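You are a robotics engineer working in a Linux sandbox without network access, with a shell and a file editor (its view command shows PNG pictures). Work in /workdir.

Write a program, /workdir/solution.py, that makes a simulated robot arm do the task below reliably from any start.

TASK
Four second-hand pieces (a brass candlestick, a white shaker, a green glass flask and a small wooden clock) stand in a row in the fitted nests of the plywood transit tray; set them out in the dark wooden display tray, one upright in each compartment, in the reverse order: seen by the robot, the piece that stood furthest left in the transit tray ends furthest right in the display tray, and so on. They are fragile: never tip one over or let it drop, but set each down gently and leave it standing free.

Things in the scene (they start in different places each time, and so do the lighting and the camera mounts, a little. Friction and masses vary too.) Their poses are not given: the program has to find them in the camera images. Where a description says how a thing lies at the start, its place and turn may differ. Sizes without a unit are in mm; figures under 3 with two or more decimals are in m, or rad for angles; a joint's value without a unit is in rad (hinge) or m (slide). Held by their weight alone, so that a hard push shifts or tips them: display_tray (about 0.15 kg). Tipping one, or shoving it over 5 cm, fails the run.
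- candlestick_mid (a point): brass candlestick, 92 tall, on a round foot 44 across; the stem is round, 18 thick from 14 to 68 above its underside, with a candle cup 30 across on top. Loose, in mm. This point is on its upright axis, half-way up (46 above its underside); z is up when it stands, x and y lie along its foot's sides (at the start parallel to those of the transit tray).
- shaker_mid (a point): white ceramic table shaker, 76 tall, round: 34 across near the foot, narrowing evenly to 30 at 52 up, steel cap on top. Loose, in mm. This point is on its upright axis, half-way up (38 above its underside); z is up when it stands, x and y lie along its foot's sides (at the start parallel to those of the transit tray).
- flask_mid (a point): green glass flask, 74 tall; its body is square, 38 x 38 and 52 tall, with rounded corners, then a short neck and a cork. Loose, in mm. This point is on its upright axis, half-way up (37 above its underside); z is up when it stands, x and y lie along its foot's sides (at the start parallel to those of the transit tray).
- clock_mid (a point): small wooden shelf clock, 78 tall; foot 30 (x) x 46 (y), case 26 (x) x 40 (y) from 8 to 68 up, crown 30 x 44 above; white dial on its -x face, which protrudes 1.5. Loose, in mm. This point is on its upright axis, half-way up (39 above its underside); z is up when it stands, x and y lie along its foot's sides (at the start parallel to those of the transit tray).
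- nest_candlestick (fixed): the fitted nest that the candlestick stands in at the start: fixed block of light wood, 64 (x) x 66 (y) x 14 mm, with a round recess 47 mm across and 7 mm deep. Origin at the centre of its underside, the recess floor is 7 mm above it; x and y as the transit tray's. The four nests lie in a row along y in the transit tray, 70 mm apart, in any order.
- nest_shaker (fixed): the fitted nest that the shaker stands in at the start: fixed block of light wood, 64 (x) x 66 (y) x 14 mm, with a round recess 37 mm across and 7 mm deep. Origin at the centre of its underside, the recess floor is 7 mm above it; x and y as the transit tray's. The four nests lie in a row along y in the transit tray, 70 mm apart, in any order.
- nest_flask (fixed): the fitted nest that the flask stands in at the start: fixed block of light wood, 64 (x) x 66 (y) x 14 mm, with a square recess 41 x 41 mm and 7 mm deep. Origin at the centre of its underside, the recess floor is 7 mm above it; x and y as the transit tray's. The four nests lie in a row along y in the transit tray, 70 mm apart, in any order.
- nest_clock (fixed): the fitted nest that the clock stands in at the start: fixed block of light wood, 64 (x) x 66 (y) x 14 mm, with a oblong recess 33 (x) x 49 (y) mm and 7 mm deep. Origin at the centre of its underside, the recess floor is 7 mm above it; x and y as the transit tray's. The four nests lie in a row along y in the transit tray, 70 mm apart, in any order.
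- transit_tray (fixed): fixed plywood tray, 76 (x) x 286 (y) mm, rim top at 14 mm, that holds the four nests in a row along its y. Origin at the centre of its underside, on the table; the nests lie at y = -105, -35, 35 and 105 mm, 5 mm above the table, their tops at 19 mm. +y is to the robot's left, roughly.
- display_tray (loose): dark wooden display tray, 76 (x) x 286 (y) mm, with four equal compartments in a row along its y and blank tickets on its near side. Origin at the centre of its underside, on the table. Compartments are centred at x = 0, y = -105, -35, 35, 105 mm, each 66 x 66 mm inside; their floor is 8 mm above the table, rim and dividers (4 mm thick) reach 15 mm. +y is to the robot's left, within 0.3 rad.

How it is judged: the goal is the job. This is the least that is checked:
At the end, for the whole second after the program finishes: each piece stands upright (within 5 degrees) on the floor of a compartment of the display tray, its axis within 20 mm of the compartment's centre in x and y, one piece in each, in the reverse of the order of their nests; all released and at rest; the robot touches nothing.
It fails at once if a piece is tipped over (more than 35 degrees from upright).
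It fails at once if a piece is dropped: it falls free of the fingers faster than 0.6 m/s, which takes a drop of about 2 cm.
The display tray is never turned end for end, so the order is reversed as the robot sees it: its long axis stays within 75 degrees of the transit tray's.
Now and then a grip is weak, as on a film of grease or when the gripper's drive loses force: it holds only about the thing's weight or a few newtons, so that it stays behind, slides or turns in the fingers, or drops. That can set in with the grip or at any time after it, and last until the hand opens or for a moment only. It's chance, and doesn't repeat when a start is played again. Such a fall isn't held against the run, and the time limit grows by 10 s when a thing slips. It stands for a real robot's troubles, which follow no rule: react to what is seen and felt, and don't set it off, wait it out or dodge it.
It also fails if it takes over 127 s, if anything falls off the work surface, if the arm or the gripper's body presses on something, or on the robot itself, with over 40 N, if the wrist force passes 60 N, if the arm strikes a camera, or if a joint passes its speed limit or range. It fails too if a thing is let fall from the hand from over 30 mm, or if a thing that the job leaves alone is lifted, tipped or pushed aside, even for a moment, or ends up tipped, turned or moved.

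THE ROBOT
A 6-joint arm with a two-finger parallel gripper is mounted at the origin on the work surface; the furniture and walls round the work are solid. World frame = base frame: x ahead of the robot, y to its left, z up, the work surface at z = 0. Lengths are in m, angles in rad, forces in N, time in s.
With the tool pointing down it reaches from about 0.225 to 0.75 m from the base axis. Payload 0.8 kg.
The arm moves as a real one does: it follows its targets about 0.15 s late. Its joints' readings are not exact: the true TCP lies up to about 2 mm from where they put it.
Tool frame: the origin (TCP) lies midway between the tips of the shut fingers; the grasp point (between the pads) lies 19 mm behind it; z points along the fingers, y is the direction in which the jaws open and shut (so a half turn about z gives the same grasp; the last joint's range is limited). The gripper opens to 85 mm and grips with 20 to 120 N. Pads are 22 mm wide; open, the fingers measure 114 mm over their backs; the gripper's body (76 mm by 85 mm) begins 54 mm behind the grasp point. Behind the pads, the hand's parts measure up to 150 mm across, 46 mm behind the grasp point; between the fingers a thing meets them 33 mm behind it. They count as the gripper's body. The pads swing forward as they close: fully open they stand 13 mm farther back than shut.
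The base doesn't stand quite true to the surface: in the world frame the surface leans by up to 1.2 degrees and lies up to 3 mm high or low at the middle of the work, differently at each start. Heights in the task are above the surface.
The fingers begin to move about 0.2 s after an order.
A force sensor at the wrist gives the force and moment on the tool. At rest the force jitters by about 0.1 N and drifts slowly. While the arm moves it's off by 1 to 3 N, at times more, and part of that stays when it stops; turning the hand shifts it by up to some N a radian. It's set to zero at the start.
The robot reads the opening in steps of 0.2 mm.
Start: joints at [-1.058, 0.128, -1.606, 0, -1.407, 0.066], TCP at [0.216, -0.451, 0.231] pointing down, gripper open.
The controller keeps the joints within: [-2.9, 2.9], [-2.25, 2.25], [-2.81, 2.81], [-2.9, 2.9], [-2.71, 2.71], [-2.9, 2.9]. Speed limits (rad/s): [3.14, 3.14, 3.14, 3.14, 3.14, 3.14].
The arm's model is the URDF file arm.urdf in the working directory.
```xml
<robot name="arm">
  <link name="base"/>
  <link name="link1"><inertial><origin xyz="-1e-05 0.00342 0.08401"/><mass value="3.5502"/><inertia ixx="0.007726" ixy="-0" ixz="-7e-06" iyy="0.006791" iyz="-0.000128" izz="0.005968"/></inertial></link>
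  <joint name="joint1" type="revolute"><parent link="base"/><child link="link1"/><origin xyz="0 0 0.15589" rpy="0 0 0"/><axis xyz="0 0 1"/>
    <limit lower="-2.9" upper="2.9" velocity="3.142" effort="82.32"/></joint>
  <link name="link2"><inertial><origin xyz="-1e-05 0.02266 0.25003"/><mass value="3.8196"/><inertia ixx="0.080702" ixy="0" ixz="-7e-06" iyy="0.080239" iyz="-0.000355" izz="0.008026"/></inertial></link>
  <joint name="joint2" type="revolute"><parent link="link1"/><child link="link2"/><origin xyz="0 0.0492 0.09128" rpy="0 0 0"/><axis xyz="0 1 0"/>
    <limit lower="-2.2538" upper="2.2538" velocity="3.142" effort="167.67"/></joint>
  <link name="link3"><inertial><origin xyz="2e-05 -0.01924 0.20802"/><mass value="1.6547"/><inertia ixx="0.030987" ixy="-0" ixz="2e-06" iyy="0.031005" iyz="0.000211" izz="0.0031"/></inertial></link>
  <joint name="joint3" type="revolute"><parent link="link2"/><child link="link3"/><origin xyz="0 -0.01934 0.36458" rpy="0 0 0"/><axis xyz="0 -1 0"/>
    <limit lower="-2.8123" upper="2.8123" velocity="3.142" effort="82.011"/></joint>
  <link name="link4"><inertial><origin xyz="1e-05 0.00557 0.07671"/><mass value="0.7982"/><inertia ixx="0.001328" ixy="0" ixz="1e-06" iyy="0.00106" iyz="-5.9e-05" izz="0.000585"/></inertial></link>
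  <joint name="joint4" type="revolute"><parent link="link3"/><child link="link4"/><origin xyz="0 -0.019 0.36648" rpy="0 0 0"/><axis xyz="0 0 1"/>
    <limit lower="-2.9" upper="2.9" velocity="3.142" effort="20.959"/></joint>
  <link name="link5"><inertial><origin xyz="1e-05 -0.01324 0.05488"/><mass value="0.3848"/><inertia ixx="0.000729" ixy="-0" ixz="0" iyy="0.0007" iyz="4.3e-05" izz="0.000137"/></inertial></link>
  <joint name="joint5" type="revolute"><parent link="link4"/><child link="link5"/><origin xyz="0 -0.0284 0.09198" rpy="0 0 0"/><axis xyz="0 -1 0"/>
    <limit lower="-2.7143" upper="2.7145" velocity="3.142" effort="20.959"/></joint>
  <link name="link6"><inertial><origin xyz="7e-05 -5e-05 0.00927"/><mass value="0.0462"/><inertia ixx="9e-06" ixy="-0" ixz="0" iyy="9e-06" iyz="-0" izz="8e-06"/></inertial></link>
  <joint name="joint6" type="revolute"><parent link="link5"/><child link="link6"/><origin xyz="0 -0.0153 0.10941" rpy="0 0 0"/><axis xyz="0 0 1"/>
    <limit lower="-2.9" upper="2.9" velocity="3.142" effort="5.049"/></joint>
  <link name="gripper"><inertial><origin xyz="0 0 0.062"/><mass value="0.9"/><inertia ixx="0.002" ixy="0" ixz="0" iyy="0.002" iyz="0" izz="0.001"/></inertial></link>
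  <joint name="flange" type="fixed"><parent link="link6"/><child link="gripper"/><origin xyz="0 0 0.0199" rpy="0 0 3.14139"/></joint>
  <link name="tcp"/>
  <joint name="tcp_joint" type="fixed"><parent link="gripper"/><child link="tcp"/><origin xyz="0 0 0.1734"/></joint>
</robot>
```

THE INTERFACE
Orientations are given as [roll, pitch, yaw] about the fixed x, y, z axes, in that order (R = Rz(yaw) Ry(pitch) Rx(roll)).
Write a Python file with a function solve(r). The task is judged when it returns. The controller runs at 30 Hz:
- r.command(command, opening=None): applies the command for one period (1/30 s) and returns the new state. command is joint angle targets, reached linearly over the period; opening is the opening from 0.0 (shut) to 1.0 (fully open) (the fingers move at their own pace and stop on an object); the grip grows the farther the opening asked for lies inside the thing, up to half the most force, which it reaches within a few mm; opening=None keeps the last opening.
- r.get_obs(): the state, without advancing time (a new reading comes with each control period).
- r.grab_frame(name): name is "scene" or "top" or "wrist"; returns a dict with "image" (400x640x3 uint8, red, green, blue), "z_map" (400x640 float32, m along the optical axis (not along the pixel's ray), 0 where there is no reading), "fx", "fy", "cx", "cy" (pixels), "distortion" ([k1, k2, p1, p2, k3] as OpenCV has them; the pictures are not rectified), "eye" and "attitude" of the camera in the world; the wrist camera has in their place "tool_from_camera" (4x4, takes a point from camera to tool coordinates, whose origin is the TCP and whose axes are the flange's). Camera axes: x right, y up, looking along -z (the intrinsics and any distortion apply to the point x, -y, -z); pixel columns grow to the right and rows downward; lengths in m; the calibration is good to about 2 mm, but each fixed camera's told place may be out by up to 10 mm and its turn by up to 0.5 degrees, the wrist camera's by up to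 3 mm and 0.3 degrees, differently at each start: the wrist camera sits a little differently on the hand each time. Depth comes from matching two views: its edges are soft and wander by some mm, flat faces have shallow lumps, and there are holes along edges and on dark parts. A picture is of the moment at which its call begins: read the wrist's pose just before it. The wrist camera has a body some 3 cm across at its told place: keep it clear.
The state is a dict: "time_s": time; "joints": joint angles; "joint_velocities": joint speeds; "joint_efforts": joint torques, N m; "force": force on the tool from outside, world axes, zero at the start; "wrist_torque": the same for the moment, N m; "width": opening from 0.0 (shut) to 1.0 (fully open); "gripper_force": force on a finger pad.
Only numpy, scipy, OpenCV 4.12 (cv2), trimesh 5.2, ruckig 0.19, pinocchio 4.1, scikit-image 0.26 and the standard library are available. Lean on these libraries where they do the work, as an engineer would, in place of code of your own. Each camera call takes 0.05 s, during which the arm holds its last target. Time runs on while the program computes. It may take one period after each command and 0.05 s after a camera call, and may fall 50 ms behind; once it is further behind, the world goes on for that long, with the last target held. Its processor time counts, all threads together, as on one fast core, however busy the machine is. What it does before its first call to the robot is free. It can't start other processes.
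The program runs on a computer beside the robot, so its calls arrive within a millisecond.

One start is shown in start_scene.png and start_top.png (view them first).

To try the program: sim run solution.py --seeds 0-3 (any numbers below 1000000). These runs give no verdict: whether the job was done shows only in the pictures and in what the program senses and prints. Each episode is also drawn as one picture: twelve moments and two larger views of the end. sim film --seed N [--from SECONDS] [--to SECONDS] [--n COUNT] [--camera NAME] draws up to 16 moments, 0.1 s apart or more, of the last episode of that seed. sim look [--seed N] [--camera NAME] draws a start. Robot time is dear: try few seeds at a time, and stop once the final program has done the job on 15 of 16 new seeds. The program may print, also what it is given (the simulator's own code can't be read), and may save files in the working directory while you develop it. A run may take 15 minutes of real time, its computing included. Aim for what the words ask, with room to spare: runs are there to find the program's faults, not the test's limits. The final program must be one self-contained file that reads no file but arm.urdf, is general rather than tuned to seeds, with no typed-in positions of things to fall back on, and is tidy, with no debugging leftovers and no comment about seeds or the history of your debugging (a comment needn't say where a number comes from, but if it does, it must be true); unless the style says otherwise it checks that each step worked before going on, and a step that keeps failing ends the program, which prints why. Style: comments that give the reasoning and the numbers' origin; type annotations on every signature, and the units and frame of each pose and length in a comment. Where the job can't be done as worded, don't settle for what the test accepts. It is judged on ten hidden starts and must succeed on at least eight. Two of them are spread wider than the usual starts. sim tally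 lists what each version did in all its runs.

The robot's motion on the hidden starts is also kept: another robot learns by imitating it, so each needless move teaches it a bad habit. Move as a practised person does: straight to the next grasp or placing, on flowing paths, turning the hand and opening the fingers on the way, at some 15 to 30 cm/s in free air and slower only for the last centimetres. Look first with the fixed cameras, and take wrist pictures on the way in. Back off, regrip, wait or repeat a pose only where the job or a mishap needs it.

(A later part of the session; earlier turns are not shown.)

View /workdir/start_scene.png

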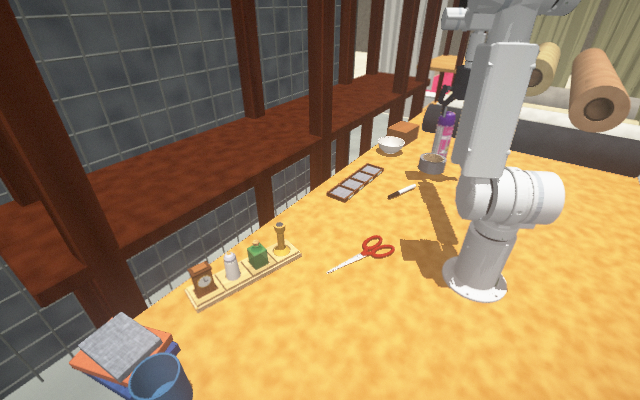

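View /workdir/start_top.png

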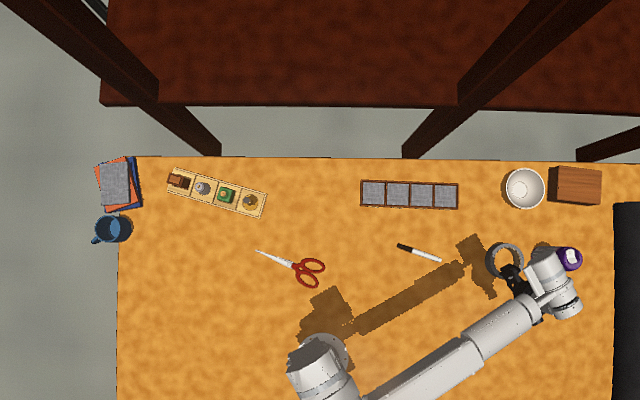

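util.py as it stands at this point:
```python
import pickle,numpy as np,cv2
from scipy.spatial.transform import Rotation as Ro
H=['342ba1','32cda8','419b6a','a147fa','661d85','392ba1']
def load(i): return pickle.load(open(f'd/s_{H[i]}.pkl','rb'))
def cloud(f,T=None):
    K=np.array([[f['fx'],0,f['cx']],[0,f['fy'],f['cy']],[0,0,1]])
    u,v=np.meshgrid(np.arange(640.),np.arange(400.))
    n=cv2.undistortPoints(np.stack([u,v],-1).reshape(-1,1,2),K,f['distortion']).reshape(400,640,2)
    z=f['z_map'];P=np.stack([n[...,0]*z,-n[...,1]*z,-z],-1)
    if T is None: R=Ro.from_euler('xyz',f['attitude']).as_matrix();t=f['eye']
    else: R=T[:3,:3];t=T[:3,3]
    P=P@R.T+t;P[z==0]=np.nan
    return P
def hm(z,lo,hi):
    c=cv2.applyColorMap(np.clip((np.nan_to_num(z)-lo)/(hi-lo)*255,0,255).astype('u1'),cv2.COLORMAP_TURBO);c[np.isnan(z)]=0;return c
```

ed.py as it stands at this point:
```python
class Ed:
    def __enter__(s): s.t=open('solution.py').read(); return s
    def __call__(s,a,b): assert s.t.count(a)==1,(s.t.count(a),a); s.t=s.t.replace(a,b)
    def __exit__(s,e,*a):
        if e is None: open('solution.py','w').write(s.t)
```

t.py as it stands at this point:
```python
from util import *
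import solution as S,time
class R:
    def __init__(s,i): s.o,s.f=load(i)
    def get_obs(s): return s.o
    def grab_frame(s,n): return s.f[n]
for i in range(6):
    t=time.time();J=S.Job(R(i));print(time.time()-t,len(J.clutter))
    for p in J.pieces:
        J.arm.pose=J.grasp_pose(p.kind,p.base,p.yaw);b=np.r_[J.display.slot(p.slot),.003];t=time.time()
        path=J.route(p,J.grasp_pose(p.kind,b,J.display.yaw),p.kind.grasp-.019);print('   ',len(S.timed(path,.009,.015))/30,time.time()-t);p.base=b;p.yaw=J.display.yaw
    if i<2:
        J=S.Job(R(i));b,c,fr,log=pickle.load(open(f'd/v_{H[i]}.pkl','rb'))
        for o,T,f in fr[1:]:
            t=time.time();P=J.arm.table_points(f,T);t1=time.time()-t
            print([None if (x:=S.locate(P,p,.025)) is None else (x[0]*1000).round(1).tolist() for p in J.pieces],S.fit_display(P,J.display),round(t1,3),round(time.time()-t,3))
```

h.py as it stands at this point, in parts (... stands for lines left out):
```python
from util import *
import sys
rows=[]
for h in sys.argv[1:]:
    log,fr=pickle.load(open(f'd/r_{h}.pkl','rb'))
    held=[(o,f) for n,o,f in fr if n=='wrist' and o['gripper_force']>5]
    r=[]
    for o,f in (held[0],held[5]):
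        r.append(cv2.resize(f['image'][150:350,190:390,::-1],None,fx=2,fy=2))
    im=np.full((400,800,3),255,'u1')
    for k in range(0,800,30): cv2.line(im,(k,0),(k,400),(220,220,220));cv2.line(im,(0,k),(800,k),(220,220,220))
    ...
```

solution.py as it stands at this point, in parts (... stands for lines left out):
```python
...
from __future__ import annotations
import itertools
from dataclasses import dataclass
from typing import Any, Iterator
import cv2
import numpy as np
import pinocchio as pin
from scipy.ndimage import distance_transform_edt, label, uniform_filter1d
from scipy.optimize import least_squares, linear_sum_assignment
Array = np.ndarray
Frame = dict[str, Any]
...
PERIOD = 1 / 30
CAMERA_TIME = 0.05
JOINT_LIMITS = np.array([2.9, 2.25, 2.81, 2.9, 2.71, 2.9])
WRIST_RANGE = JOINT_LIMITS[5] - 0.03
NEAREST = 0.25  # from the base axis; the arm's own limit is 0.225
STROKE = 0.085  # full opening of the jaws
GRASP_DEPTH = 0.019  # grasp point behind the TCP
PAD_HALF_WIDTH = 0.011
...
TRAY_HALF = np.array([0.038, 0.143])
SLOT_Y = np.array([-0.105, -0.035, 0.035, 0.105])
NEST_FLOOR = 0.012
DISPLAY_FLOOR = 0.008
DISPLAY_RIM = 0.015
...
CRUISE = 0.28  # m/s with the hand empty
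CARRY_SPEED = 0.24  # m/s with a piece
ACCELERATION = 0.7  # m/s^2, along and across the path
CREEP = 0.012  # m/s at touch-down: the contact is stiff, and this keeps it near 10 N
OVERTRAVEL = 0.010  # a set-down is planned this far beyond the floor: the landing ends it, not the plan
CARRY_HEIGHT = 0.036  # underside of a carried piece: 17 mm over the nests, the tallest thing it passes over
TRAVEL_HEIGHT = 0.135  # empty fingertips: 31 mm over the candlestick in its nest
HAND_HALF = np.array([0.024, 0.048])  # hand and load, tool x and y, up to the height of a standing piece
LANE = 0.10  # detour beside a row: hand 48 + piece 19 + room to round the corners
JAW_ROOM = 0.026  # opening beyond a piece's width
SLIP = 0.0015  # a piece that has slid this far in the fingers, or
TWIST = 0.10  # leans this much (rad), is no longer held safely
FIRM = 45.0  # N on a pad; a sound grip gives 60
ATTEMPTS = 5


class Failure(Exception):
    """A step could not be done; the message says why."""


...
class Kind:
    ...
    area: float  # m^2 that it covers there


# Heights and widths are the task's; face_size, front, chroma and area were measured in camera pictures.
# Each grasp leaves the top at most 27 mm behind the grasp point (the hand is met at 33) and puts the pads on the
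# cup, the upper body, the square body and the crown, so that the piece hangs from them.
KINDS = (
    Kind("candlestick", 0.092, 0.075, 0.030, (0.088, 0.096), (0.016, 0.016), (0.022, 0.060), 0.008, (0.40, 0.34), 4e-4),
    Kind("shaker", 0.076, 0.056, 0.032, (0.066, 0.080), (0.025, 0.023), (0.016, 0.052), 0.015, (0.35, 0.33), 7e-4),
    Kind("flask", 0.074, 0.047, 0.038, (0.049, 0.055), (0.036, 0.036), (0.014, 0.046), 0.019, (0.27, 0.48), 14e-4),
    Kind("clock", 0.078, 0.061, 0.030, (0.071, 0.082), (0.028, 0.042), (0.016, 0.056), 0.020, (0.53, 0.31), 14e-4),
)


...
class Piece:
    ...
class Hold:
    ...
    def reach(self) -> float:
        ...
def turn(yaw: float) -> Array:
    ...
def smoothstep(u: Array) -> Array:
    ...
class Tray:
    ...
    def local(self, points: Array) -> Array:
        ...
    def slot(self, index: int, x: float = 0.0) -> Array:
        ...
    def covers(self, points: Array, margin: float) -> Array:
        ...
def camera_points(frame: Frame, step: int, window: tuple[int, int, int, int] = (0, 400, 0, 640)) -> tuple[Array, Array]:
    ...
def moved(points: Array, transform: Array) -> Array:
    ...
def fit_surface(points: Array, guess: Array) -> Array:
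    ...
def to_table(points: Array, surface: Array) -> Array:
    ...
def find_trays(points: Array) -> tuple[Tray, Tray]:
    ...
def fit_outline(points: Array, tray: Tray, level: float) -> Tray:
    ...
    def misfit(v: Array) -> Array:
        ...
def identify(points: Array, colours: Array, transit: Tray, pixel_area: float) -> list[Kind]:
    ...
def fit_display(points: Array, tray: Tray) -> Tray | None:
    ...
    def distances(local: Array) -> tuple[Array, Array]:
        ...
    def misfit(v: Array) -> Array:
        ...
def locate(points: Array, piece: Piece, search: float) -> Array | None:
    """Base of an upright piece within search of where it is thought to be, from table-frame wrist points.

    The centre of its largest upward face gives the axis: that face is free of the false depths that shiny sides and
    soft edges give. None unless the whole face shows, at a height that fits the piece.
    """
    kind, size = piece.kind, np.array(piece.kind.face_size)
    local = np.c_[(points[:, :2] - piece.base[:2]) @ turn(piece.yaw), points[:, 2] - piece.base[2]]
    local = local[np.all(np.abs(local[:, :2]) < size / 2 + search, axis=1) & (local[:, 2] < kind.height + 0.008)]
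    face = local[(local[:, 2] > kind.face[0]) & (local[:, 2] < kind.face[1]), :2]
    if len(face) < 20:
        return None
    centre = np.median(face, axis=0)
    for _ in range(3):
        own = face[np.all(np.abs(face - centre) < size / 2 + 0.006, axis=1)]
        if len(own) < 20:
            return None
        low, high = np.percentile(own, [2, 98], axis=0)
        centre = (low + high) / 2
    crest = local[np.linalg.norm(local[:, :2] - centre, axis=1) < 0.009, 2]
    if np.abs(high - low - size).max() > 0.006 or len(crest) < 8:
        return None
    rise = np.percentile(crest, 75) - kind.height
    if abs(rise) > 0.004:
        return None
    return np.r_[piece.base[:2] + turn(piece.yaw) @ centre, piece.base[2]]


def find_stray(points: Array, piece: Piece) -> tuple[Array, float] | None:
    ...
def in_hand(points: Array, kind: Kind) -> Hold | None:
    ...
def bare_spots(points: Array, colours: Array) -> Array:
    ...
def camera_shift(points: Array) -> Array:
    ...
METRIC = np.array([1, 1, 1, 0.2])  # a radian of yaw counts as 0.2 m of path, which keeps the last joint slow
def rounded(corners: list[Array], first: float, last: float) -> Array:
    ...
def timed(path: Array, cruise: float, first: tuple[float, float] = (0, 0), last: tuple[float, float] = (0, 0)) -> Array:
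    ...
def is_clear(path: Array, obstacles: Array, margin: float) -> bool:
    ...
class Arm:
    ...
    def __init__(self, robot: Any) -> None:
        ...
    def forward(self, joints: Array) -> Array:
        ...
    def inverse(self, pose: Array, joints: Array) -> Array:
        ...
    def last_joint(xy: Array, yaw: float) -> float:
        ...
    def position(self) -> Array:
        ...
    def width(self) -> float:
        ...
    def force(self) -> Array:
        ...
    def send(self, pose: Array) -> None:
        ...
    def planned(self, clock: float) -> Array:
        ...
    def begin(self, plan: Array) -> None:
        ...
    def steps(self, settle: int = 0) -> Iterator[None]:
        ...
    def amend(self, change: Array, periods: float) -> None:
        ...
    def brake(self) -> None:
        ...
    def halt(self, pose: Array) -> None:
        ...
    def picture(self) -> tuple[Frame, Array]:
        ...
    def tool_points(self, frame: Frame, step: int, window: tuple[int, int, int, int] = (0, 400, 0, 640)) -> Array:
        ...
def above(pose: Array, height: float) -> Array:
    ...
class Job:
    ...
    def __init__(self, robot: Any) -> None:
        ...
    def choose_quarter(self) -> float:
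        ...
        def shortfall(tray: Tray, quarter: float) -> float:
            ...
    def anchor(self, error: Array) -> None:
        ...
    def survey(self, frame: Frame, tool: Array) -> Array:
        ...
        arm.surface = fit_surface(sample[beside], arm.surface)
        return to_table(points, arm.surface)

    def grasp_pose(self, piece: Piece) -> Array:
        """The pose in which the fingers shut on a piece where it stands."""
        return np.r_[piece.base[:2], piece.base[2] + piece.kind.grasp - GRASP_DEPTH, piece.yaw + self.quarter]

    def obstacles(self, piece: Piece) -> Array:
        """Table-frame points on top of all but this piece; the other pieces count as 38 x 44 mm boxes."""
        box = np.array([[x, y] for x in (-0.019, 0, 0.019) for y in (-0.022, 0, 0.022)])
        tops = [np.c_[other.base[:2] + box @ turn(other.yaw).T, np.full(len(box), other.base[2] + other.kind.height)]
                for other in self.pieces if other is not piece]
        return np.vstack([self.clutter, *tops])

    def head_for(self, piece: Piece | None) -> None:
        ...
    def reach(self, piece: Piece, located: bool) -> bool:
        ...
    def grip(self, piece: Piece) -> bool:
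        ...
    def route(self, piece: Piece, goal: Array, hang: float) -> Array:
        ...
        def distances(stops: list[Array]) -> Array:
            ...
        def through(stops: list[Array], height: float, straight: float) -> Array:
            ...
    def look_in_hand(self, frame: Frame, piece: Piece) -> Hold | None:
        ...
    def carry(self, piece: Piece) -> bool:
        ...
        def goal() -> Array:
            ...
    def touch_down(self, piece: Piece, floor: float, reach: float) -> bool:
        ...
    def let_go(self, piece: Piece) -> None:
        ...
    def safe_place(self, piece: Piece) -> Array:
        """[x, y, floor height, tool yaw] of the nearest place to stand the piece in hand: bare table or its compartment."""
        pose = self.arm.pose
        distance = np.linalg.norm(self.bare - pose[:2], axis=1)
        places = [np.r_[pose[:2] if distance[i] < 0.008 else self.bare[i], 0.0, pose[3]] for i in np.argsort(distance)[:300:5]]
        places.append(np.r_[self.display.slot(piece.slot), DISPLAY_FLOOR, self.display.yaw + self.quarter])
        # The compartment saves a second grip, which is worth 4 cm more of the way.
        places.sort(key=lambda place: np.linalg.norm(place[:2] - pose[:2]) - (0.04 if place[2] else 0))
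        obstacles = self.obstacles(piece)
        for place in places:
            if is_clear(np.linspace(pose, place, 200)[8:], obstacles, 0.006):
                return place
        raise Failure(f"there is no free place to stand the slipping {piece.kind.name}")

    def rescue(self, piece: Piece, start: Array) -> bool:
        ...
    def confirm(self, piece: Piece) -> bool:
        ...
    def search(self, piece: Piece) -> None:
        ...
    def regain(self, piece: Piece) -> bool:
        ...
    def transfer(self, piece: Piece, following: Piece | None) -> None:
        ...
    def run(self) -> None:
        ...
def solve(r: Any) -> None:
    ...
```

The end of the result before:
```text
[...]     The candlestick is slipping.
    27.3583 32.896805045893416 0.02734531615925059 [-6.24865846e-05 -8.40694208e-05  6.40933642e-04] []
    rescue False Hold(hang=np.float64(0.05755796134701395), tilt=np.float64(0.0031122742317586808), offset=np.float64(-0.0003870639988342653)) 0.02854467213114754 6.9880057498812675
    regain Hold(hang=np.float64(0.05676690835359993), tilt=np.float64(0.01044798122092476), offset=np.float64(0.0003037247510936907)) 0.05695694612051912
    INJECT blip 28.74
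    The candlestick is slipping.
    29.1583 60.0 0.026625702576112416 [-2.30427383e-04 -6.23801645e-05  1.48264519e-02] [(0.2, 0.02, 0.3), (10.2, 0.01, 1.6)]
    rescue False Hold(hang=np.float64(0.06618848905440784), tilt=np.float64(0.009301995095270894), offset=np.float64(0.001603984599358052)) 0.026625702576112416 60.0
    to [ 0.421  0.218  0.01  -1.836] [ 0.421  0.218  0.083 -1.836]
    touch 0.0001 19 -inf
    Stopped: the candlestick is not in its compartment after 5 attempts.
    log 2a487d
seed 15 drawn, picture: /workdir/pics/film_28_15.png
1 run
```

```bash
cd /workdir; cat > t5.py <<'E'
from util import *
import solution as S,copy
class R:
    def __init__(s,i): s.o,s.f=load(i)
    def get_obs(s): return s.o
    def grab_frame(s,n): return s.f[n]
import glob
def test(J,f,T,p,tag):
    P=J.survey(f,T);fs=S.find_stray(P,p)
    if fs is None or np.linalg.norm(fs[0][:2]-p.base[:2])>.03: return
    out=[]
    for dz in(-.003,-.0015,0,.0015,.003):
        q=copy.deepcopy(p);q.base[2]+=dz;b=S.locate(P,q,.025);out.append('   None    ' if b is None else '%5.1f %5.1f'%tuple((b-fs[0])[:2]*1000))
    print(tag,p.kind.name[:6].ljust(6),round(T[2,3],3),' | '.join(out))
for i in range(2):
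    J=S.Job(R(i));b,c,fr,log=pickle.load(open(f'd/v_{H[i]}.pkl','rb'))
    for k in range(4):
        o,T,f=fr[2+2*k];test(J,f,T,J.pieces[k],i)
for h in('2a487d','11a10a','bf5cdd','661d85','602713'):
    log,fr=pickle.load(open(f'd/r_{h}.pkl','rb'))
    class R2:
        def get_obs(s): return log[0][0]
        def grab_frame(s,n): return fr[0][2] if n=='top' else load(0)[1]['wrist']
    J=S.Job(R2())
    for n,o,f in fr[1:]:
        if o['gripper_force']<1:
            T=J.arm.forward(o['joints']).copy();P=J.survey(f,T)
            for k in S.KINDS:
                p=S.Piece(k,0,np.r_[T[:2,3],0],np.arctan2(T[1,0],T[0,0])+np.pi/2);fs=S.find_stray(P,p)
                if fs is not None and k.name=='candlestick' and abs(fs[0][2]-.006)<.008: p.base=fs[0];test(J,f,T,p,h)
E
python3 t5.py | grep -v Tray
python3 - <<'E'
from ed import Ed
with Ed() as rep:
    s=rep.t
    a=s.index("    face = local[(local[:, 2] > kind.face[0])");b=s.index("    return np.r_[piece.base[:2] + turn(piece.yaw) @ centre")
    rep.t=s[:a]+'''    summit = local[np.abs(local[:, 2] - kind.height) < 0.005]
    if len(summit) < 20:
        return None
    centre = np.median(summit[:, :2], axis=0)
    crest = summit[np.linalg.norm(summit[:, :2] - centre, axis=1) < 0.009, 2]
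    if len(crest) < 8:
        return None
    level = local[:, 2] - np.percentile(crest, 75) + kind.height  # from the top, so an error of the floor drops out
    face = local[(level > kind.face[0]) & (level < kind.face[1]), :2]
    for _ in range(3):
        own = face[np.all(np.abs(face - centre) < size / 2 + 0.004, axis=1)]
        if len(own) < 20:
            return None
        low, high = np.percentile(own, [2, 98], axis=0)
        centre = (low + high) / 2
    if np.abs(high - low - size).max() > 0.006:
        return None
'''+s[b:]
    rep("(0.088, 0.096)","(0.090, 0.096)")
    rep("ATTEMPTS = 5","ATTEMPTS = 7  # for each piece; a further one takes 3 to 8 s")
E
echo; python3 t5.py | grep -v Tray
```

```text
0 candle 0.15   0.1   0.5 |   0.0   0.4 |   0.0   0.4 |   0.1   0.0 |   0.1  -0.4
0 flask  0.15  -0.0   0.1 |  -0.0  -0.0 |  -0.2   0.4 |   0.4   0.1 |    None    
0 shaker 0.15  -0.9  -0.1 |  -1.0  -0.0 |  -0.8   0.2 |  -0.4   0.5 |    None    
0 clock  0.15  -0.3  -0.2 |  -0.3  -0.2 |  -0.3  -0.3 |  -0.3  -0.3 |  -0.3   0.2
1 shaker 0.15   0.6  -0.9 |   0.1  -0.8 |  -0.1  -0.9 |   0.2  -0.7 |    None    
1 candle 0.15   0.6   0.4 |   0.2  -0.1 |   0.1  -0.1 |   0.1  -0.7 |   0.1  -0.7
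1 clock  0.15  -0.2   0.1 |  -0.2   0.0 |  -0.2   0.0 |  -0.2   0.0 |  -0.3   0.5
1 flask  0.15  -0.2  -0.0 |  -0.6   0.3 |  -1.1   0.3 |  -1.4  -0.0 |  -0.7  -0.2
11a10a candle 0.078    None     |    None     |    None     |    None     |    None    
11a10a candle 0.148   3.8   1.9 |    None     |    None     |    None     |    None    
11a10a candle 0.091  -0.1   0.1 |  -0.1  -0.1 |  -0.1  -0.0 |   0.2  -0.2 |   0.3   0.1
11a10a candle 0.148   0.1   0.6 |   0.1   0.6 |   0.1   0.6 |  -0.1   0.0 |  -0.8   0.4
bf5cdd candle 0.08   6.7  -1.8 |    None     |    None     |    None     |    None    
bf5cdd candle 0.15  -0.9  -1.1 |  -0.6  -0.3 |  -0.3   0.5 |   2.4   0.6 |   2.2   0.5
bf5cdd candle 0.042    None     |    None     |    None     |    None     |    None    
661d85 candle 0.151    None     |    None     |    None     |    None     |    None    
661d85 candle 0.149   0.5   0.0 |   0.7   0.0 |    None     |    None     |    None    

0 candle 0.15   0.4  -0.4 |   0.4  -0.4 |   0.4  -0.4 |   0.4  -0.4 |   0.4  -0.4
0 flask  0.15  -0.2   0.4 |  -0.2   0.4 |  -0.2   0.4 |  -0.2   0.4 |  -0.2   0.4
0 shaker 0.15  -1.0  -0.0 |  -1.0  -0.0 |  -1.0  -0.0 |  -1.0  -0.0 |  -1.0  -0.0
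0 clock  0.15  -0.3  -0.3 |  -0.3  -0.3 |  -0.3  -0.3 |  -0.3  -0.3 |  -0.3  -0.3
1 shaker 0.15   0.1  -0.8 |   0.1  -0.8 |  -0.1  -0.8 |  -0.1  -0.8 |  -0.1  -0.8
1 candle 0.15  -0.3  -0.3 |  -0.3  -0.3 |  -0.3  -0.3 |  -0.3  -0.3 |  -0.3  -0.3
1 clock  0.15  -0.2   0.0 |  -0.2   0.0 |  -0.2   0.0 |  -0.2   0.0 |  -0.2   0.0
1 flask  0.15  -1.2   0.3 |  -1.2   0.3 |  -1.2   0.3 |  -1.2   0.3 |  -1.2   0.3
11a10a candle 0.078    None     |    None     |    None     |    None     |    None    
11a10a candle 0.148   1.7   0.7 |   2.0   0.6 |    None     |    None     |    None    
11a10a candle 0.091   0.2  -0.2 |   0.2  -0.2 |   0.2  -0.2 |   0.2  -0.2 |   0.2  -0.2
11a10a candle 0.148   0.5   0.5 |   0.5   0.5 |   0.5   0.5 |   0.5   0.5 |   0.5   0.5
bf5cdd candle 0.08   7.3  -1.9 |   7.4  -1.9 |    None     |    None     |    None    
bf5cdd candle 0.15   2.2  -0.4 |   2.2  -0.4 |   2.2  -0.4 |   2.2  -0.4 |   2.2  -0.4
bf5cdd candle 0.042    None     |    None     |    None     |    None     |    None    
661d85 candle 0.151  -0.5   1.6 |  -0.5   1.6 |    None     |    None     |    None    
661d85 candle 0.149   0.3   0.0 |   0.3   0.0 |    None     |    None     |    None
```

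```bash
cd /workdir; python3 - <<'E'
from ed import Ed
with Ed() as rep:
    rep("""    centre = np.median(summit[:, :2], axis=0)
""","""    # Start from the nearest part of a top: a neighbour's may reach into the search as well.
    centre = np.median(summit[np.argsort(np.linalg.norm(summit[:, :2], axis=1))[:20], :2], axis=0)
    for _ in range(2):
        centre = summit[np.linalg.norm(summit[:, :2] - centre, axis=1) < 0.025, :2].mean(axis=0)
""")
    rep("""    for _ in range(2):
        centre = summit[np.linalg.norm(summit[:, :2] - centre, axis=1) < 0.025, :2].mean(axis=0)
""","""    for _ in range(2):
        distance = np.linalg.norm(summit[:, :2] - centre, axis=1)
        centre = summit[distance <= max(0.025, distance.min()), :2].mean(axis=0)
""")
E
cat > t6.py <<'E'
exec(open('t5.py').read().split('def test')[0])
for i in range(2):
    J=S.Job(R(i));b,c,fr,log=pickle.load(open(f'd/v_{H[i]}.pkl','rb'))
    for k in range(4):
        o,T,f=fr[2+2*k];P=J.survey(f,T);p=J.pieces[k];p.base=S.locate(P,p,.025);e=[]
        for dx in(-.02,0,.02):
            for dy in(-.022,-.012,0,.012,.022):
                q=copy.deepcopy(p);q.base[:2]+=dx,dy;b=S.locate(P,q,.025);e.append(np.nan if b is None else np.linalg.norm(b-p.base)*1000)
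        print(p.kind.name,np.round(e,1))
E
python3 t6.py | grep -v Tray
cp solution.py solution_dbg.txt; sed -i '/#DBG/d' solution.py; python3 -c "import solution"; awk 'length>125' solution.py | wc -l;  awk 'length>120' solution.py; python3 -m pyflakes solution.py 2>&1 | head
```

```text
candlestick [0. 0. 0. 0. 0. 0. 0. 0. 0. 0. 0. 0. 0. 0. 0.]
flask [0. 0. 0. 0. 0. 0. 0. 0. 0. 0. 0. 0. 0. 0. 0.]
shaker [0. 0. 0. 0. 0. 0. 0. 0. 0. 0. 0. 0. 0. 0. 0.]
clock [0.  0.  0.  0.  0.  0.  0.1 0.  0.  0.  0.  0.  0.  0.  0. ]
shaker [0.1 0.  0.  0.  0.  0.  0.  0.  0.  0.  0.  0.  0.  0.  0. ]
candlestick [0. 0. 0. 0. 0. 0. 0. 0. 0. 0. 0. 0. 0. 0. 0.]
clock [0. 0. 0. 0. 0. 0. 0. 0. 0. 0. 0. 0. 0. 0. 0.]
flask [0. 0. 0. 0. 0. 0. 0. 0. 0. 0. 0. 0. 0. 0. 0.]
1
    bare = level & (np.linalg.norm(chroma - np.median(chroma[level], axis=0), axis=1) < 0.08)  # colour shows flat things
    faces = [pads[(np.abs(pads[:, 0]) < 0.006) & (np.abs(side * pads[:, 1] - STROKE / 2) < 0.006), 1] for side in (1, -1)]
    return not np.any((np.abs(c * dx + s * dy) < HAND_HALF[0] + margin) & (np.abs(c * dy - s * dx) < HAND_HALF[1] + margin))
        ahead = (np.linalg.norm(points[:, :2], axis=1) < 0.8) & (points[:, 0] > 0.15) & (np.abs(points[:, 2] - 0.06) < 0.1)
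        for placed in [self.transit.centre, self.display.centre, self.clutter, self.bare] + [p.base for p in self.pieces]:
        print(f"No firm grip on the {piece.kind.name}: {arm.state['gripper_force']:.0f} N at {arm.width * 1000:.0f} mm.")
            options += [[start[:2], *via, goal[:2]] for count in (1, 2) for via in itertools.combinations(beside, count)]
            return np.r_[self.display.slot(piece.slot), DISPLAY_FLOOR + hang - OVERTRAVEL, self.display.yaw + self.quarter]
        """[x, y, floor height, tool yaw] of the nearest place to stand the piece in hand: bare table or its compartment."""
        places = [np.r_[pose[:2] if distance[i] < 0.008 else self.bare[i], 0.0, pose[3]] for i in np.argsort(distance)[:300:5]]
        """Stop and stand a slipping piece down: where it came from if it has only just left. True if in its compartment."""
```

```bash
cd /workdir; python3 - <<'E'
from ed import Ed
with Ed() as rep:
    rep("""    bare = level & (np.linalg.norm(chroma - np.median(chroma[level], axis=0), axis=1) < 0.08)  # colour shows flat things
""","""    # Things too flat for the depth to show differ from the table in colour.
    bare = level & (np.linalg.norm(chroma - np.median(chroma[level], axis=0), axis=1) < 0.08)
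""")
    rep("""    faces = [pads[(np.abs(pads[:, 0]) < 0.006) & (np.abs(side * pads[:, 1] - STROKE / 2) < 0.006), 1] for side in (1, -1)]
""","""    middle = pads[np.abs(pads[:, 0]) < 0.006, 1]
    faces = [middle[np.abs(side * middle - STROKE / 2) < 0.006] for side in (1, -1)]
""")
    rep("""    return not np.any((np.abs(c * dx + s * dy) < HAND_HALF[0] + margin) & (np.abs(c * dy - s * dx) < HAND_HALF[1] + margin))
""","""    half_x, half_y = HAND_HALF + margin
    return not np.any((np.abs(c * dx + s * dy) < half_x) & (np.abs(c * dy - s * dx) < half_y))
""")
    rep("""        ahead = (np.linalg.norm(points[:, :2], axis=1) < 0.8) & (points[:, 0] > 0.15) & (np.abs(points[:, 2] - 0.06) < 0.1)
""","""        # Keep what lies in front of the base, about within reach, and near the surface.
        ahead = (points[:, 0] > 0.15) & (np.linalg.norm(points[:, :2], axis=1) < 0.8)
        ahead &= (points[:, 2] > -0.04) & (points[:, 2] < 0.16)
""")
    rep("""        for placed in [self.transit.centre, self.display.centre, self.clutter, self.bare] + [p.base for p in self.pieces]:
""","""        bases = [piece.base for piece in self.pieces]
        for placed in (self.transit.centre, self.display.centre, self.clutter, self.bare, *bases):
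""")
    rep("""{arm.state['gripper_force']:.0f} N at {arm.width * 1000:.0f} mm.")""","""{arm.state['gripper_force']:.0f} N at {arm.width:.3f} m.")""")
    rep("""            options += [[start[:2], *via, goal[:2]] for count in (1, 2) for via in itertools.combinations(beside, count)]
""","""            for count in (1, 2):
                options += [[start[:2], *via, goal[:2]] for via in itertools.combinations(beside, count)]
""")
    rep("""            return np.r_[self.display.slot(piece.slot), DISPLAY_FLOOR + hang - OVERTRAVEL, self.display.yaw + self.quarter]
""","""            return self.compartment(piece) + [0, 0, hang - OVERTRAVEL, 0]
""")
    rep("places.append(np.r_[self.display.slot(piece.slot), DISPLAY_FLOOR, self.display.yaw + self.quarter])","places.append(self.compartment(piece))")
    rep("    def obstacles(self",'''    def compartment(self, piece: Piece) -> Array:
        """[x, y, floor height, tool yaw] of the place where a piece belongs, table frame."""
        return np.r_[self.display.slot(piece.slot), DISPLAY_FLOOR, self.display.yaw + self.quarter]

    def obstacles(self''')
    rep("of the nearest place to stand the piece in hand: bare table or its compartment.","of the nearest bare table, or its compartment, for the piece in hand.")
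    rep("""        places = [np.r_[pose[:2] if distance[i] < 0.008 else self.bare[i], 0.0, pose[3]] for i in np.argsort(distance)[:300:5]]
""","""        spots = [pose[:2] if distance[i] < 0.008 else self.bare[i] for i in np.argsort(distance)[:300:5]]
        places = [np.r_[xy, 0.0, pose[3]] for xy in spots]
""")
    rep("Stop and stand a slipping piece down: where it came from if it has only just left. True if in its compartment.","Stop and stand a slipping piece down, at its start if it has not left yet. True if in its compartment.")
E
sim run solution.py --seeds 100-107
```

```text
seed 100: ran (34.25 s, 0.15 s of it while the program computed)
  peaks (forces smoothed over 0.04 s; joint_speed as a share of its limit): {'wrist_N': 10.77, 'joint_speed': 0.31}
  printed:
    All four pieces stand in the display tray.
seed 101: ran (34.51 s, 0.21 s of it while the program computed)
  peaks (forces smoothed over 0.04 s; joint_speed as a share of its limit): {'wrist_N': 10.57, 'joint_speed': 0.32}
  printed:
    All four pieces stand in the display tray.
seed 102: ran (31.18 s, 0.17 s of it while the program computed)
  peaks (forces smoothed over 0.04 s; joint_speed as a share of its limit): {'wrist_N': 12.85, 'joint_speed': 0.27}
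  printed:
    All four pieces stand in the display tray.
seed 103: ran (30.29 s, 0.23 s of it while the program computed)
  peaks (forces smoothed over 0.04 s; joint_speed as a share of its limit): {'wrist_N': 11.03, 'joint_speed': 0.28}
  printed:
    All four pieces stand in the display tray.
seed 104: ran (27.62 s, 0.24 s of it while the program computed)
  peaks (forces smoothed over 0.04 s; joint_speed as a share of its limit): {'wrist_N': 9.74, 'joint_speed': 0.27}
  printed:
    All four pieces stand in the display tray.
seed 105: ran (34.58 s, 0.32 s of it while the program computed)
  peaks (forces smoothed over 0.04 s; joint_speed as a share of its limit): {'wrist_N': 9.92, 'joint_speed': 0.26}
  printed:
    The candlestick is slipping.
    All four pieces stand in the display tray.
seed 106: ran (34.3 s, 0.25 s of it while the program computed)
  peaks (forces smoothed over 0.04 s; joint_speed as a share of its limit): {'wrist_N': 11.12, 'joint_speed': 0.31}
  printed:
    The shaker is slipping.
    All four pieces stand in the display tray.
seed 107: ran (33.72 s, 0.27 s of it while the program computed)
  peaks (forces smoothed over 0.04 s; joint_speed as a share of its limit): {'wrist_N': 11.75, 'joint_speed': 0.26}
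  printed:
    All four pieces stand in the display tray.
seed 100 drawn, picture: /workdir/pics/film_36_100.png
seed 101 drawn, picture: /workdir/pics/film_36_101.png
seed 102 drawn, picture: /workdir/pics/film_36_102.png
seed 103 drawn, picture: /workdir/pics/film_36_103.png
seed 104 drawn, picture: /workdir/pics/film_36_104.png
seed 105 drawn, picture: /workdir/pics/film_36_105.png
seed 106 drawn, picture: /workdir/pics/film_36_106.png
seed 107 drawn, picture: /workdir/pics/film_36_107.png
8 run
```

```bash
cd /workdir; sim run solution.py --seeds 108-115 | grep -v drawn; python3 - <<'E'
import cv2,glob,numpy as np
for part,rng in enumerate((range(100,108),range(108,116))):
    T=[]
    for s in rng:
        im=cv2.imread(glob.glob(f'pics/film_*_{s}.png')[0])
        a=cv2.resize(im[60:200,20:240],None,fx=1.8,fy=1.8,interpolation=cv2.INTER_CUBIC);b=cv2.resize(im[510:650,920:1140],None,fx=1.8,fy=1.8,interpolation=cv2.INTER_CUBIC)
        t=np.hstack([a,b]);cv2.putText(t,str(s),(5,20),0,.7,(255,255,255),2);T.append(t)
    cv2.imwrite(f'm{part}.png',np.vstack([np.hstack(T[i:i+2]) for i in range(0,8,2)]))
E
```

View /workdir/m0.png

View /workdir/m1.png

```text
seed 108: ran (33.75 s, 0.28 s of it while the program computed)
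  peaks (forces smoothed over 0.04 s; joint_speed as a share of its limit): {'wrist_N': 10.39, 'joint_speed': 0.28}
  printed:
    All four pieces stand in the display tray.
seed 109: ran (35.91 s, 0.24 s of it while the program computed)
  peaks (forces smoothed over 0.04 s; joint_speed as a share of its limit): {'wrist_N': 11.84, 'joint_speed': 0.32}
  printed:
    The clock is slipping.
    All four pieces stand in the display tray.
seed 110: ran (33.96 s, 0.23 s of it while the program computed)
  peaks (forces smoothed over 0.04 s; joint_speed as a share of its limit): {'wrist_N': 12.88, 'joint_speed': 0.27}
  printed:
    All four pieces stand in the display tray.
seed 111: ran (36.81 s, 0.24 s of it while the program computed)
  peaks (forces smoothed over 0.04 s; joint_speed as a share of its limit): {'wrist_N': 10.07, 'joint_speed': 0.39}
  printed:
    The flask is slipping.
    The flask is slipping.
    All four pieces stand in the display tray.
seed 112: ran (32.28 s, 0.28 s of it while the program computed)
  peaks (forces smoothed over 0.04 s; joint_speed as a share of its limit): {'wrist_N': 12.72, 'joint_speed': 0.3}
  printed:
    All four pieces stand in the display tray.
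seed 113: ran (31.01 s, 0.21 s of it while the program computed)
  peaks (forces smoothed over 0.04 s; joint_speed as a share of its limit): {'wrist_N': 9.8, 'joint_speed': 0.34}
  printed:
    All four pieces stand in the display tray.
seed 114: ran (40.13 s, 0.39 s of it while the program computed)
  peaks (forces smoothed over 0.04 s; joint_speed as a share of its limit): {'wrist_N': 11.81, 'joint_speed': 0.29}
  printed:
    The clock is slipping.
    The clock is slipping.
    All four pieces stand in the display tray.
seed 115: ran (32.86 s, 0.23 s of it while the program computed)
  peaks (forces smoothed over 0.04 s; joint_speed as a share of its limit): {'wrist_N': 14.25, 'joint_speed': 0.29}
  printed:
    All four pieces stand in the display tray.
8 run
```

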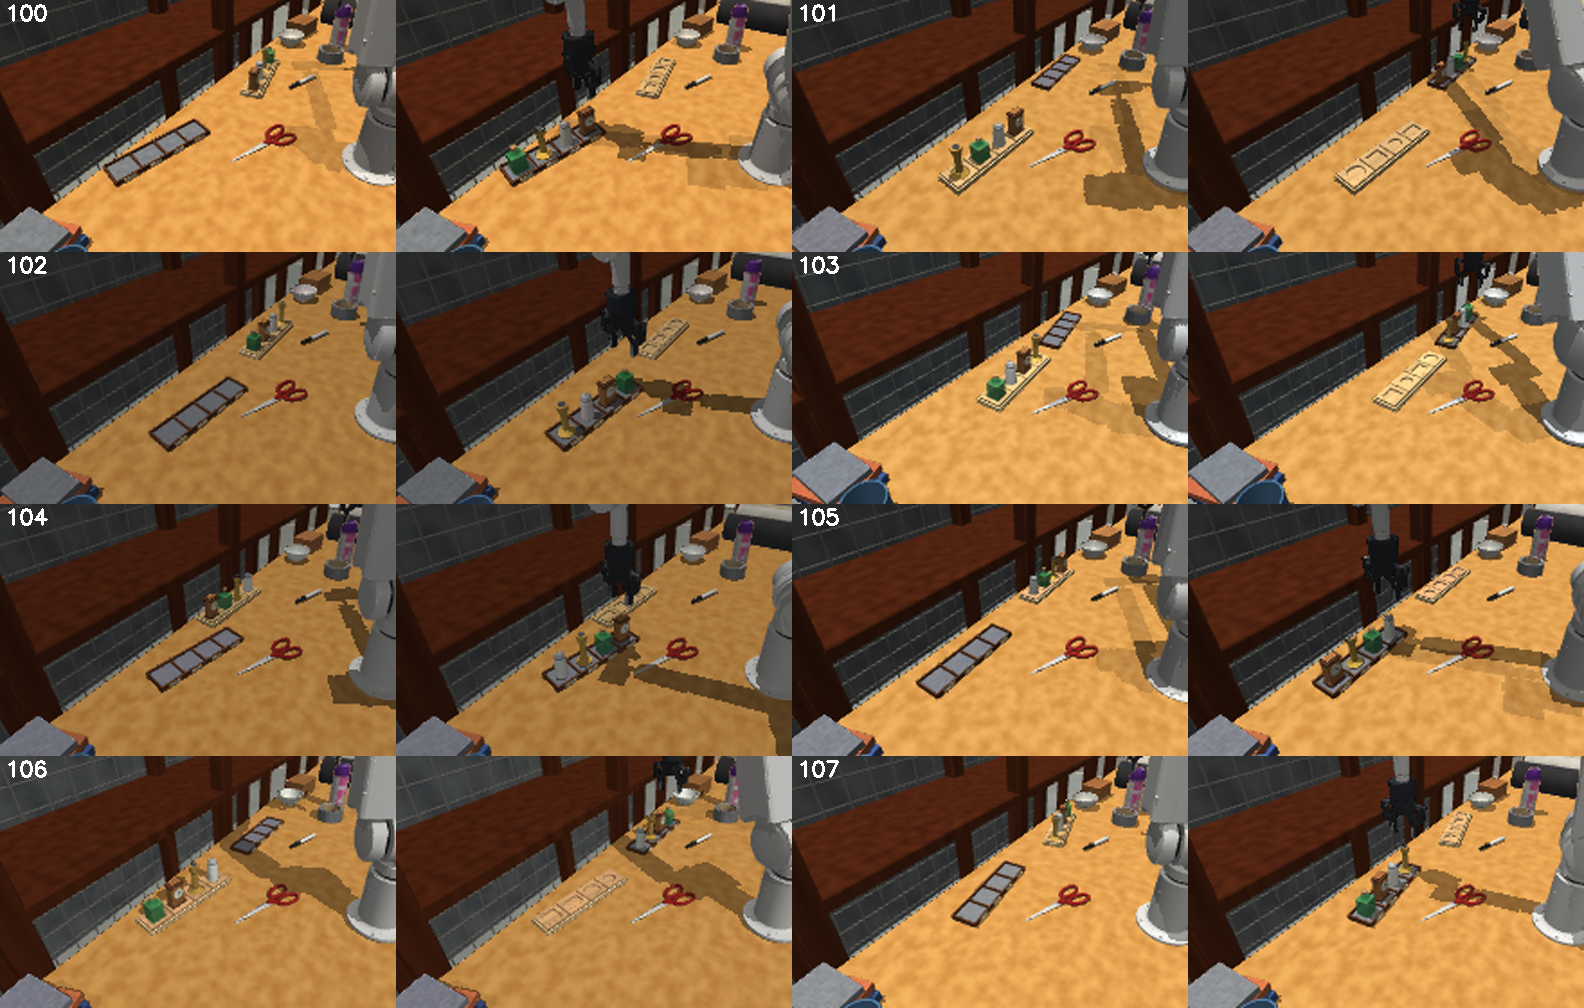

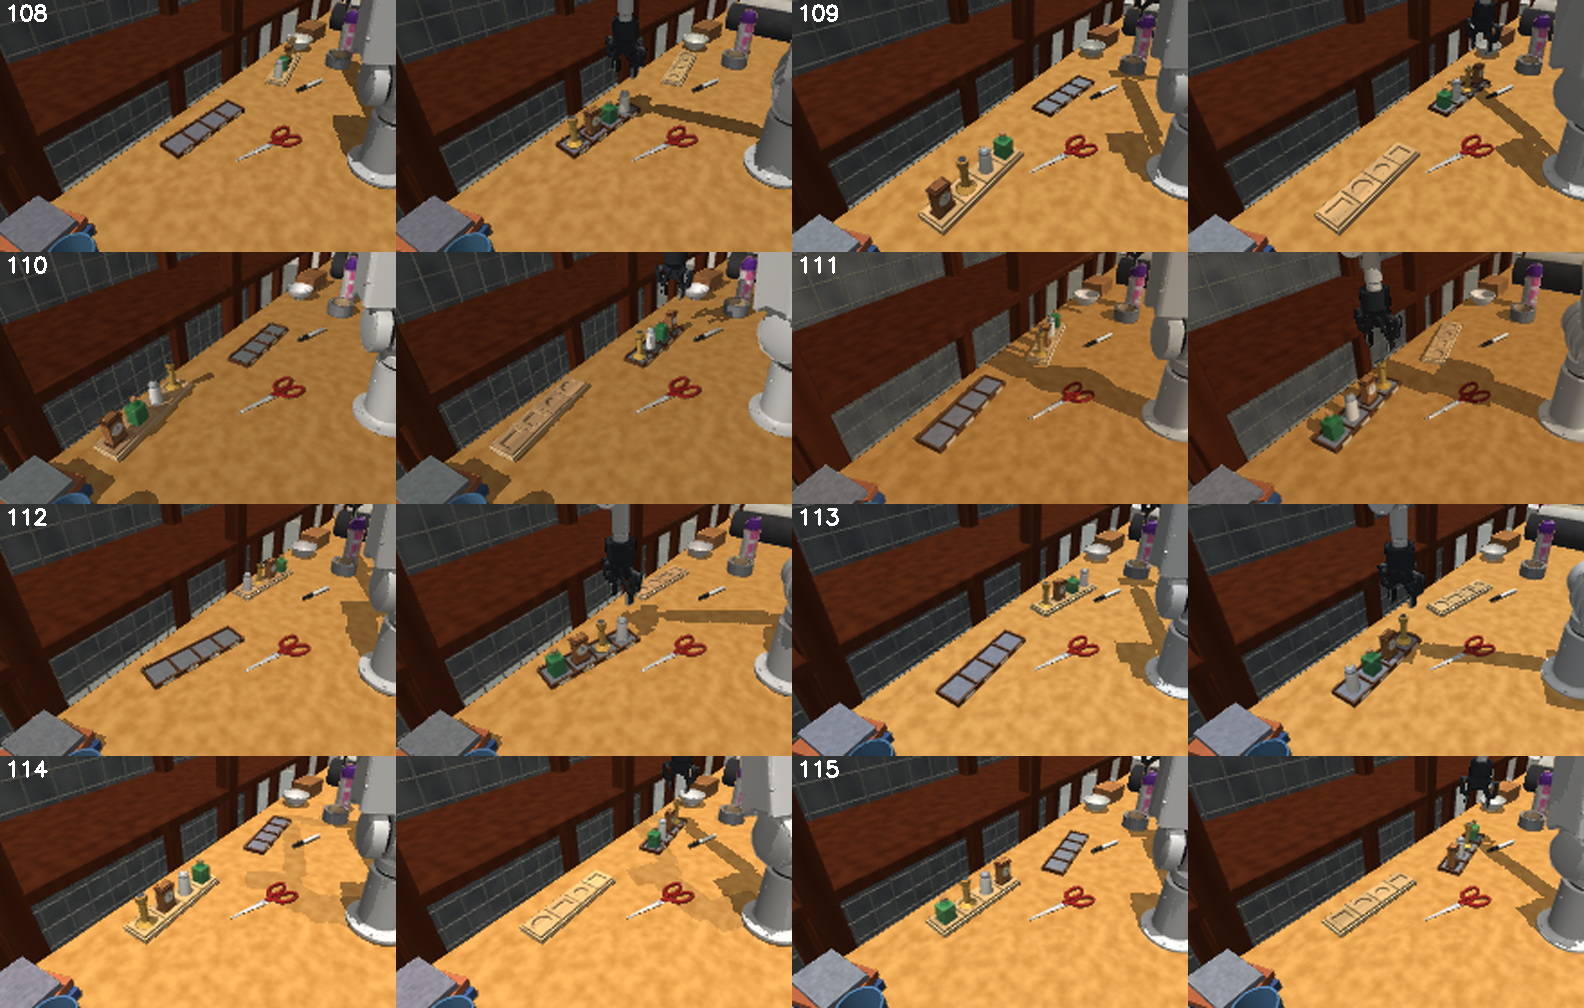

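```bash
cd /workdir; cp pics/film_*_114.png m.png; sim tally solution.py | tail -8; grep -nE "DBG|SLIPS|seed|pickle" solution.py; wc -l solution.py; sed -n 1,110p solution.py; mkdir -p scratch; mv c.py c2.py dump.py g.py h.py look.py sol2.py sp.py t*.py v.py v2.py dev.* inj.* wrap.txt ed.py util.py solution_dbg.txt d m0.png m1.png m2.png scratch/
```

View /workdir/m.png

```text
version 6, dev.py: 1 runs, on seeds 9; peak wrist force 10 N, highest fall 0 mm
version 7, dev.py: 1 runs, on seeds 10; peak wrist force 10 N, highest fall 18 mm
version 8, dev.py: 1 runs, on seeds 11; peak wrist force 14 N, highest fall 18 mm
version 9, dev.py: 1 runs, on seeds 12; peak wrist force 10 N, highest fall 0 mm
version 10, dev.py: 1 runs, on seeds 13; peak wrist force 10 N, highest fall 0 mm
version 11, dev.py: 1 runs, on seeds 14; peak wrist force 13 N, highest fall 0 mm
version 12, dev.py: 1 runs, on seeds 15; peak wrist force 13 N, highest fall 0 mm
version 13, solution.py as it stands: 16 runs, on seeds 100-115; peak wrist force 14 N, highest fall 0 mm
934 solution.py
"""Move four fragile pieces from the transit tray to the display tray, in reverse order.

The top camera finds both trays and tells the pieces apart. Wrist pictures taken on the move then steer the hand onto
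each piece and into its compartment, and watch the grip in between. A piece that slips is stood down and taken again.

Units are m, rad, s and N throughout. Three frames are used:
  world  the robot's base frame;
  table  the world's x and y, with height measured along the normal of the (slightly leaning) work surface;
  tool   origin at the TCP, z along the fingers, y along the jaws, x towards the wrist camera.
A "pose" is [x, y, height, yaw] of the TCP in the table frame: fingers square to the surface, yaw the heading of tool x.
"""
from __future__ import annotations

import itertools
from dataclasses import dataclass
from typing import Any, Iterator

import cv2
import numpy as np
import pinocchio as pin
from scipy.ndimage import distance_transform_edt, label, uniform_filter1d
from scipy.optimize import least_squares, linear_sum_assignment

Array = np.ndarray
Frame = dict[str, Any]

# Robot, from its description.
PERIOD = 1 / 30
CAMERA_TIME = 0.05
JOINT_LIMITS = np.array([2.9, 2.25, 2.81, 2.9, 2.71, 2.9])
WRIST_RANGE = JOINT_LIMITS[5] - 0.03
NEAREST = 0.25  # from the base axis; the arm's own limit is 0.225
STROKE = 0.085  # full opening of the jaws
GRASP_DEPTH = 0.019  # grasp point behind the TCP
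PAD_HALF_WIDTH = 0.011

# Trays, from the task. Lengths are in a tray's own frame, heights above the surface.
TRAY_HALF = np.array([0.038, 0.143])
SLOT_Y = np.array([-0.105, -0.035, 0.035, 0.105])
NEST_FLOOR = 0.012
DISPLAY_FLOOR = 0.008
DISPLAY_RIM = 0.015

# Motion.
CRUISE = 0.28  # m/s with the hand empty
CARRY_SPEED = 0.24  # m/s with a piece
ACCELERATION = 0.7  # m/s^2, along and across the path
CREEP = 0.012  # m/s at touch-down: the contact is stiff, and this keeps it near 10 N
OVERTRAVEL = 0.010  # a set-down is planned this far beyond the floor: the landing ends it, not the plan
CARRY_HEIGHT = 0.036  # underside of a carried piece: 17 mm over the nests, the tallest thing it passes over
TRAVEL_HEIGHT = 0.135  # empty fingertips: 31 mm over the candlestick in its nest
HAND_HALF = np.array([0.024, 0.048])  # hand and load, tool x and y, up to the height of a standing piece
LANE = 0.10  # detour beside a row: hand 48 + piece 19 + room to round the corners
JAW_ROOM = 0.026  # opening beyond a piece's width
SLIP = 0.0015  # a piece that has slid this far in the fingers, or
TWIST = 0.10  # leans this much (rad), is no longer held safely
FIRM = 45.0  # N on a pad; a sound grip gives 60
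ATTEMPTS = 7  # for each piece; a further one takes 3 to 8 s


class Failure(Exception):
    """A step could not be done; the message says why."""


@dataclass(frozen=True)
class Kind:
    """Shape and look of a piece. Lengths are in its own frame, heights above its underside."""
    name: str
    height: float
    grasp: float  # height of the grasp point
    width: float  # between the jaws, which shut along the piece's x
    face: tuple[float, float]  # band of heights that holds its largest upward face
    face_size: tuple[float, float]  # x and y extent of that band as the depth camera sees it
    side: tuple[float, float]  # band of heights over which its side is straight
    front: float  # from its axis to that side, along y
    chroma: tuple[float, float]  # red and green share of its colour in the top camera
    area: float  # m^2 that it covers there


# Heights and widths are the task's; face_size, front, chroma and area were measured in camera pictures.
# Each grasp leaves the top at most 27 mm behind the grasp point (the hand is met at 33) and puts the pads on the
# cup, the upper body, the square body and the crown, so that the piece hangs from them.
KINDS = (
    Kind("candlestick", 0.092, 0.075, 0.030, (0.090, 0.096), (0.016, 0.016), (0.022, 0.060), 0.008, (0.40, 0.34), 4e-4),
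    Kind("shaker", 0.076, 0.056, 0.032, (0.066, 0.080), (0.025, 0.023), (0.016, 0.052), 0.015, (0.35, 0.33), 7e-4),
    Kind("flask", 0.074, 0.047, 0.038, (0.049, 0.055), (0.036, 0.036), (0.014, 0.046), 0.019, (0.27, 0.48), 14e-4),
    Kind("clock", 0.078, 0.061, 0.030, (0.071, 0.082), (0.028, 0.042), (0.016, 0.056), 0.020, (0.53, 0.31), 14e-4),
)


@dataclass
class Piece:
    kind: Kind
    slot: int  # the compartment it is to stand in
    base: Array  # [x, y, height] of the centre of its underside, table frame
    yaw: float  # heading of its x axis
    lost: bool = False  # whether it has to be looked for again


@dataclass
class Hold:
    """How a piece sits between the fingers, tool frame."""
    hang: float  # its underside beyond the TCP
    tilt: float  # about the jaws' axis
    offset: float  # of its middle, along x

    @property
    def reach(self) -> float:
        """Its lowest point beyond the TCP: a tilted foot dips its edge, some 22 mm from the axis."""
        return self.hang + 0.022 * abs(np.sin(self.tilt))
```

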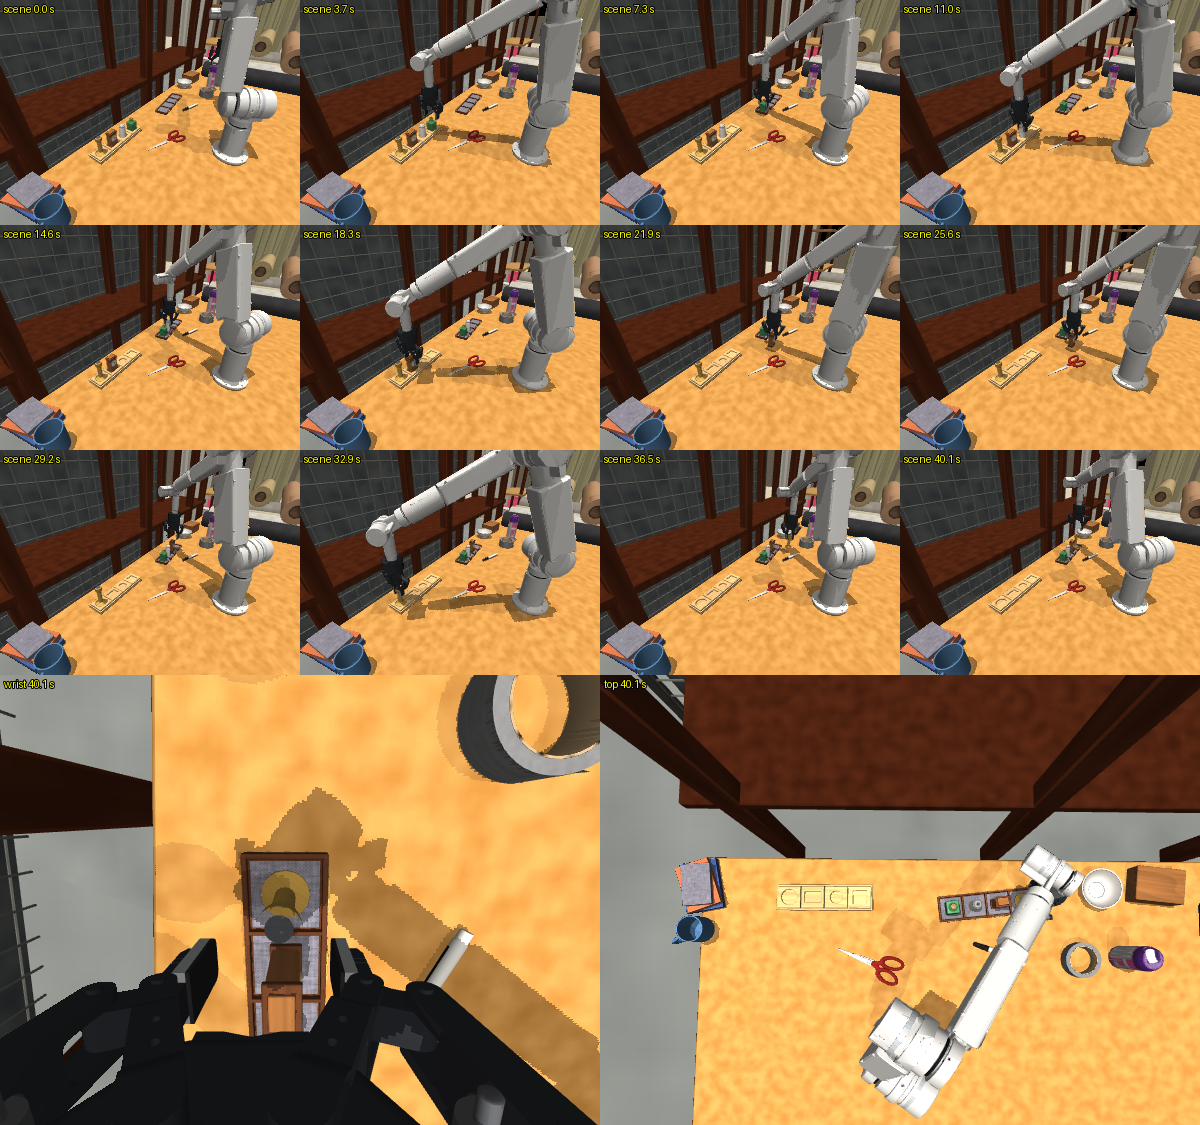

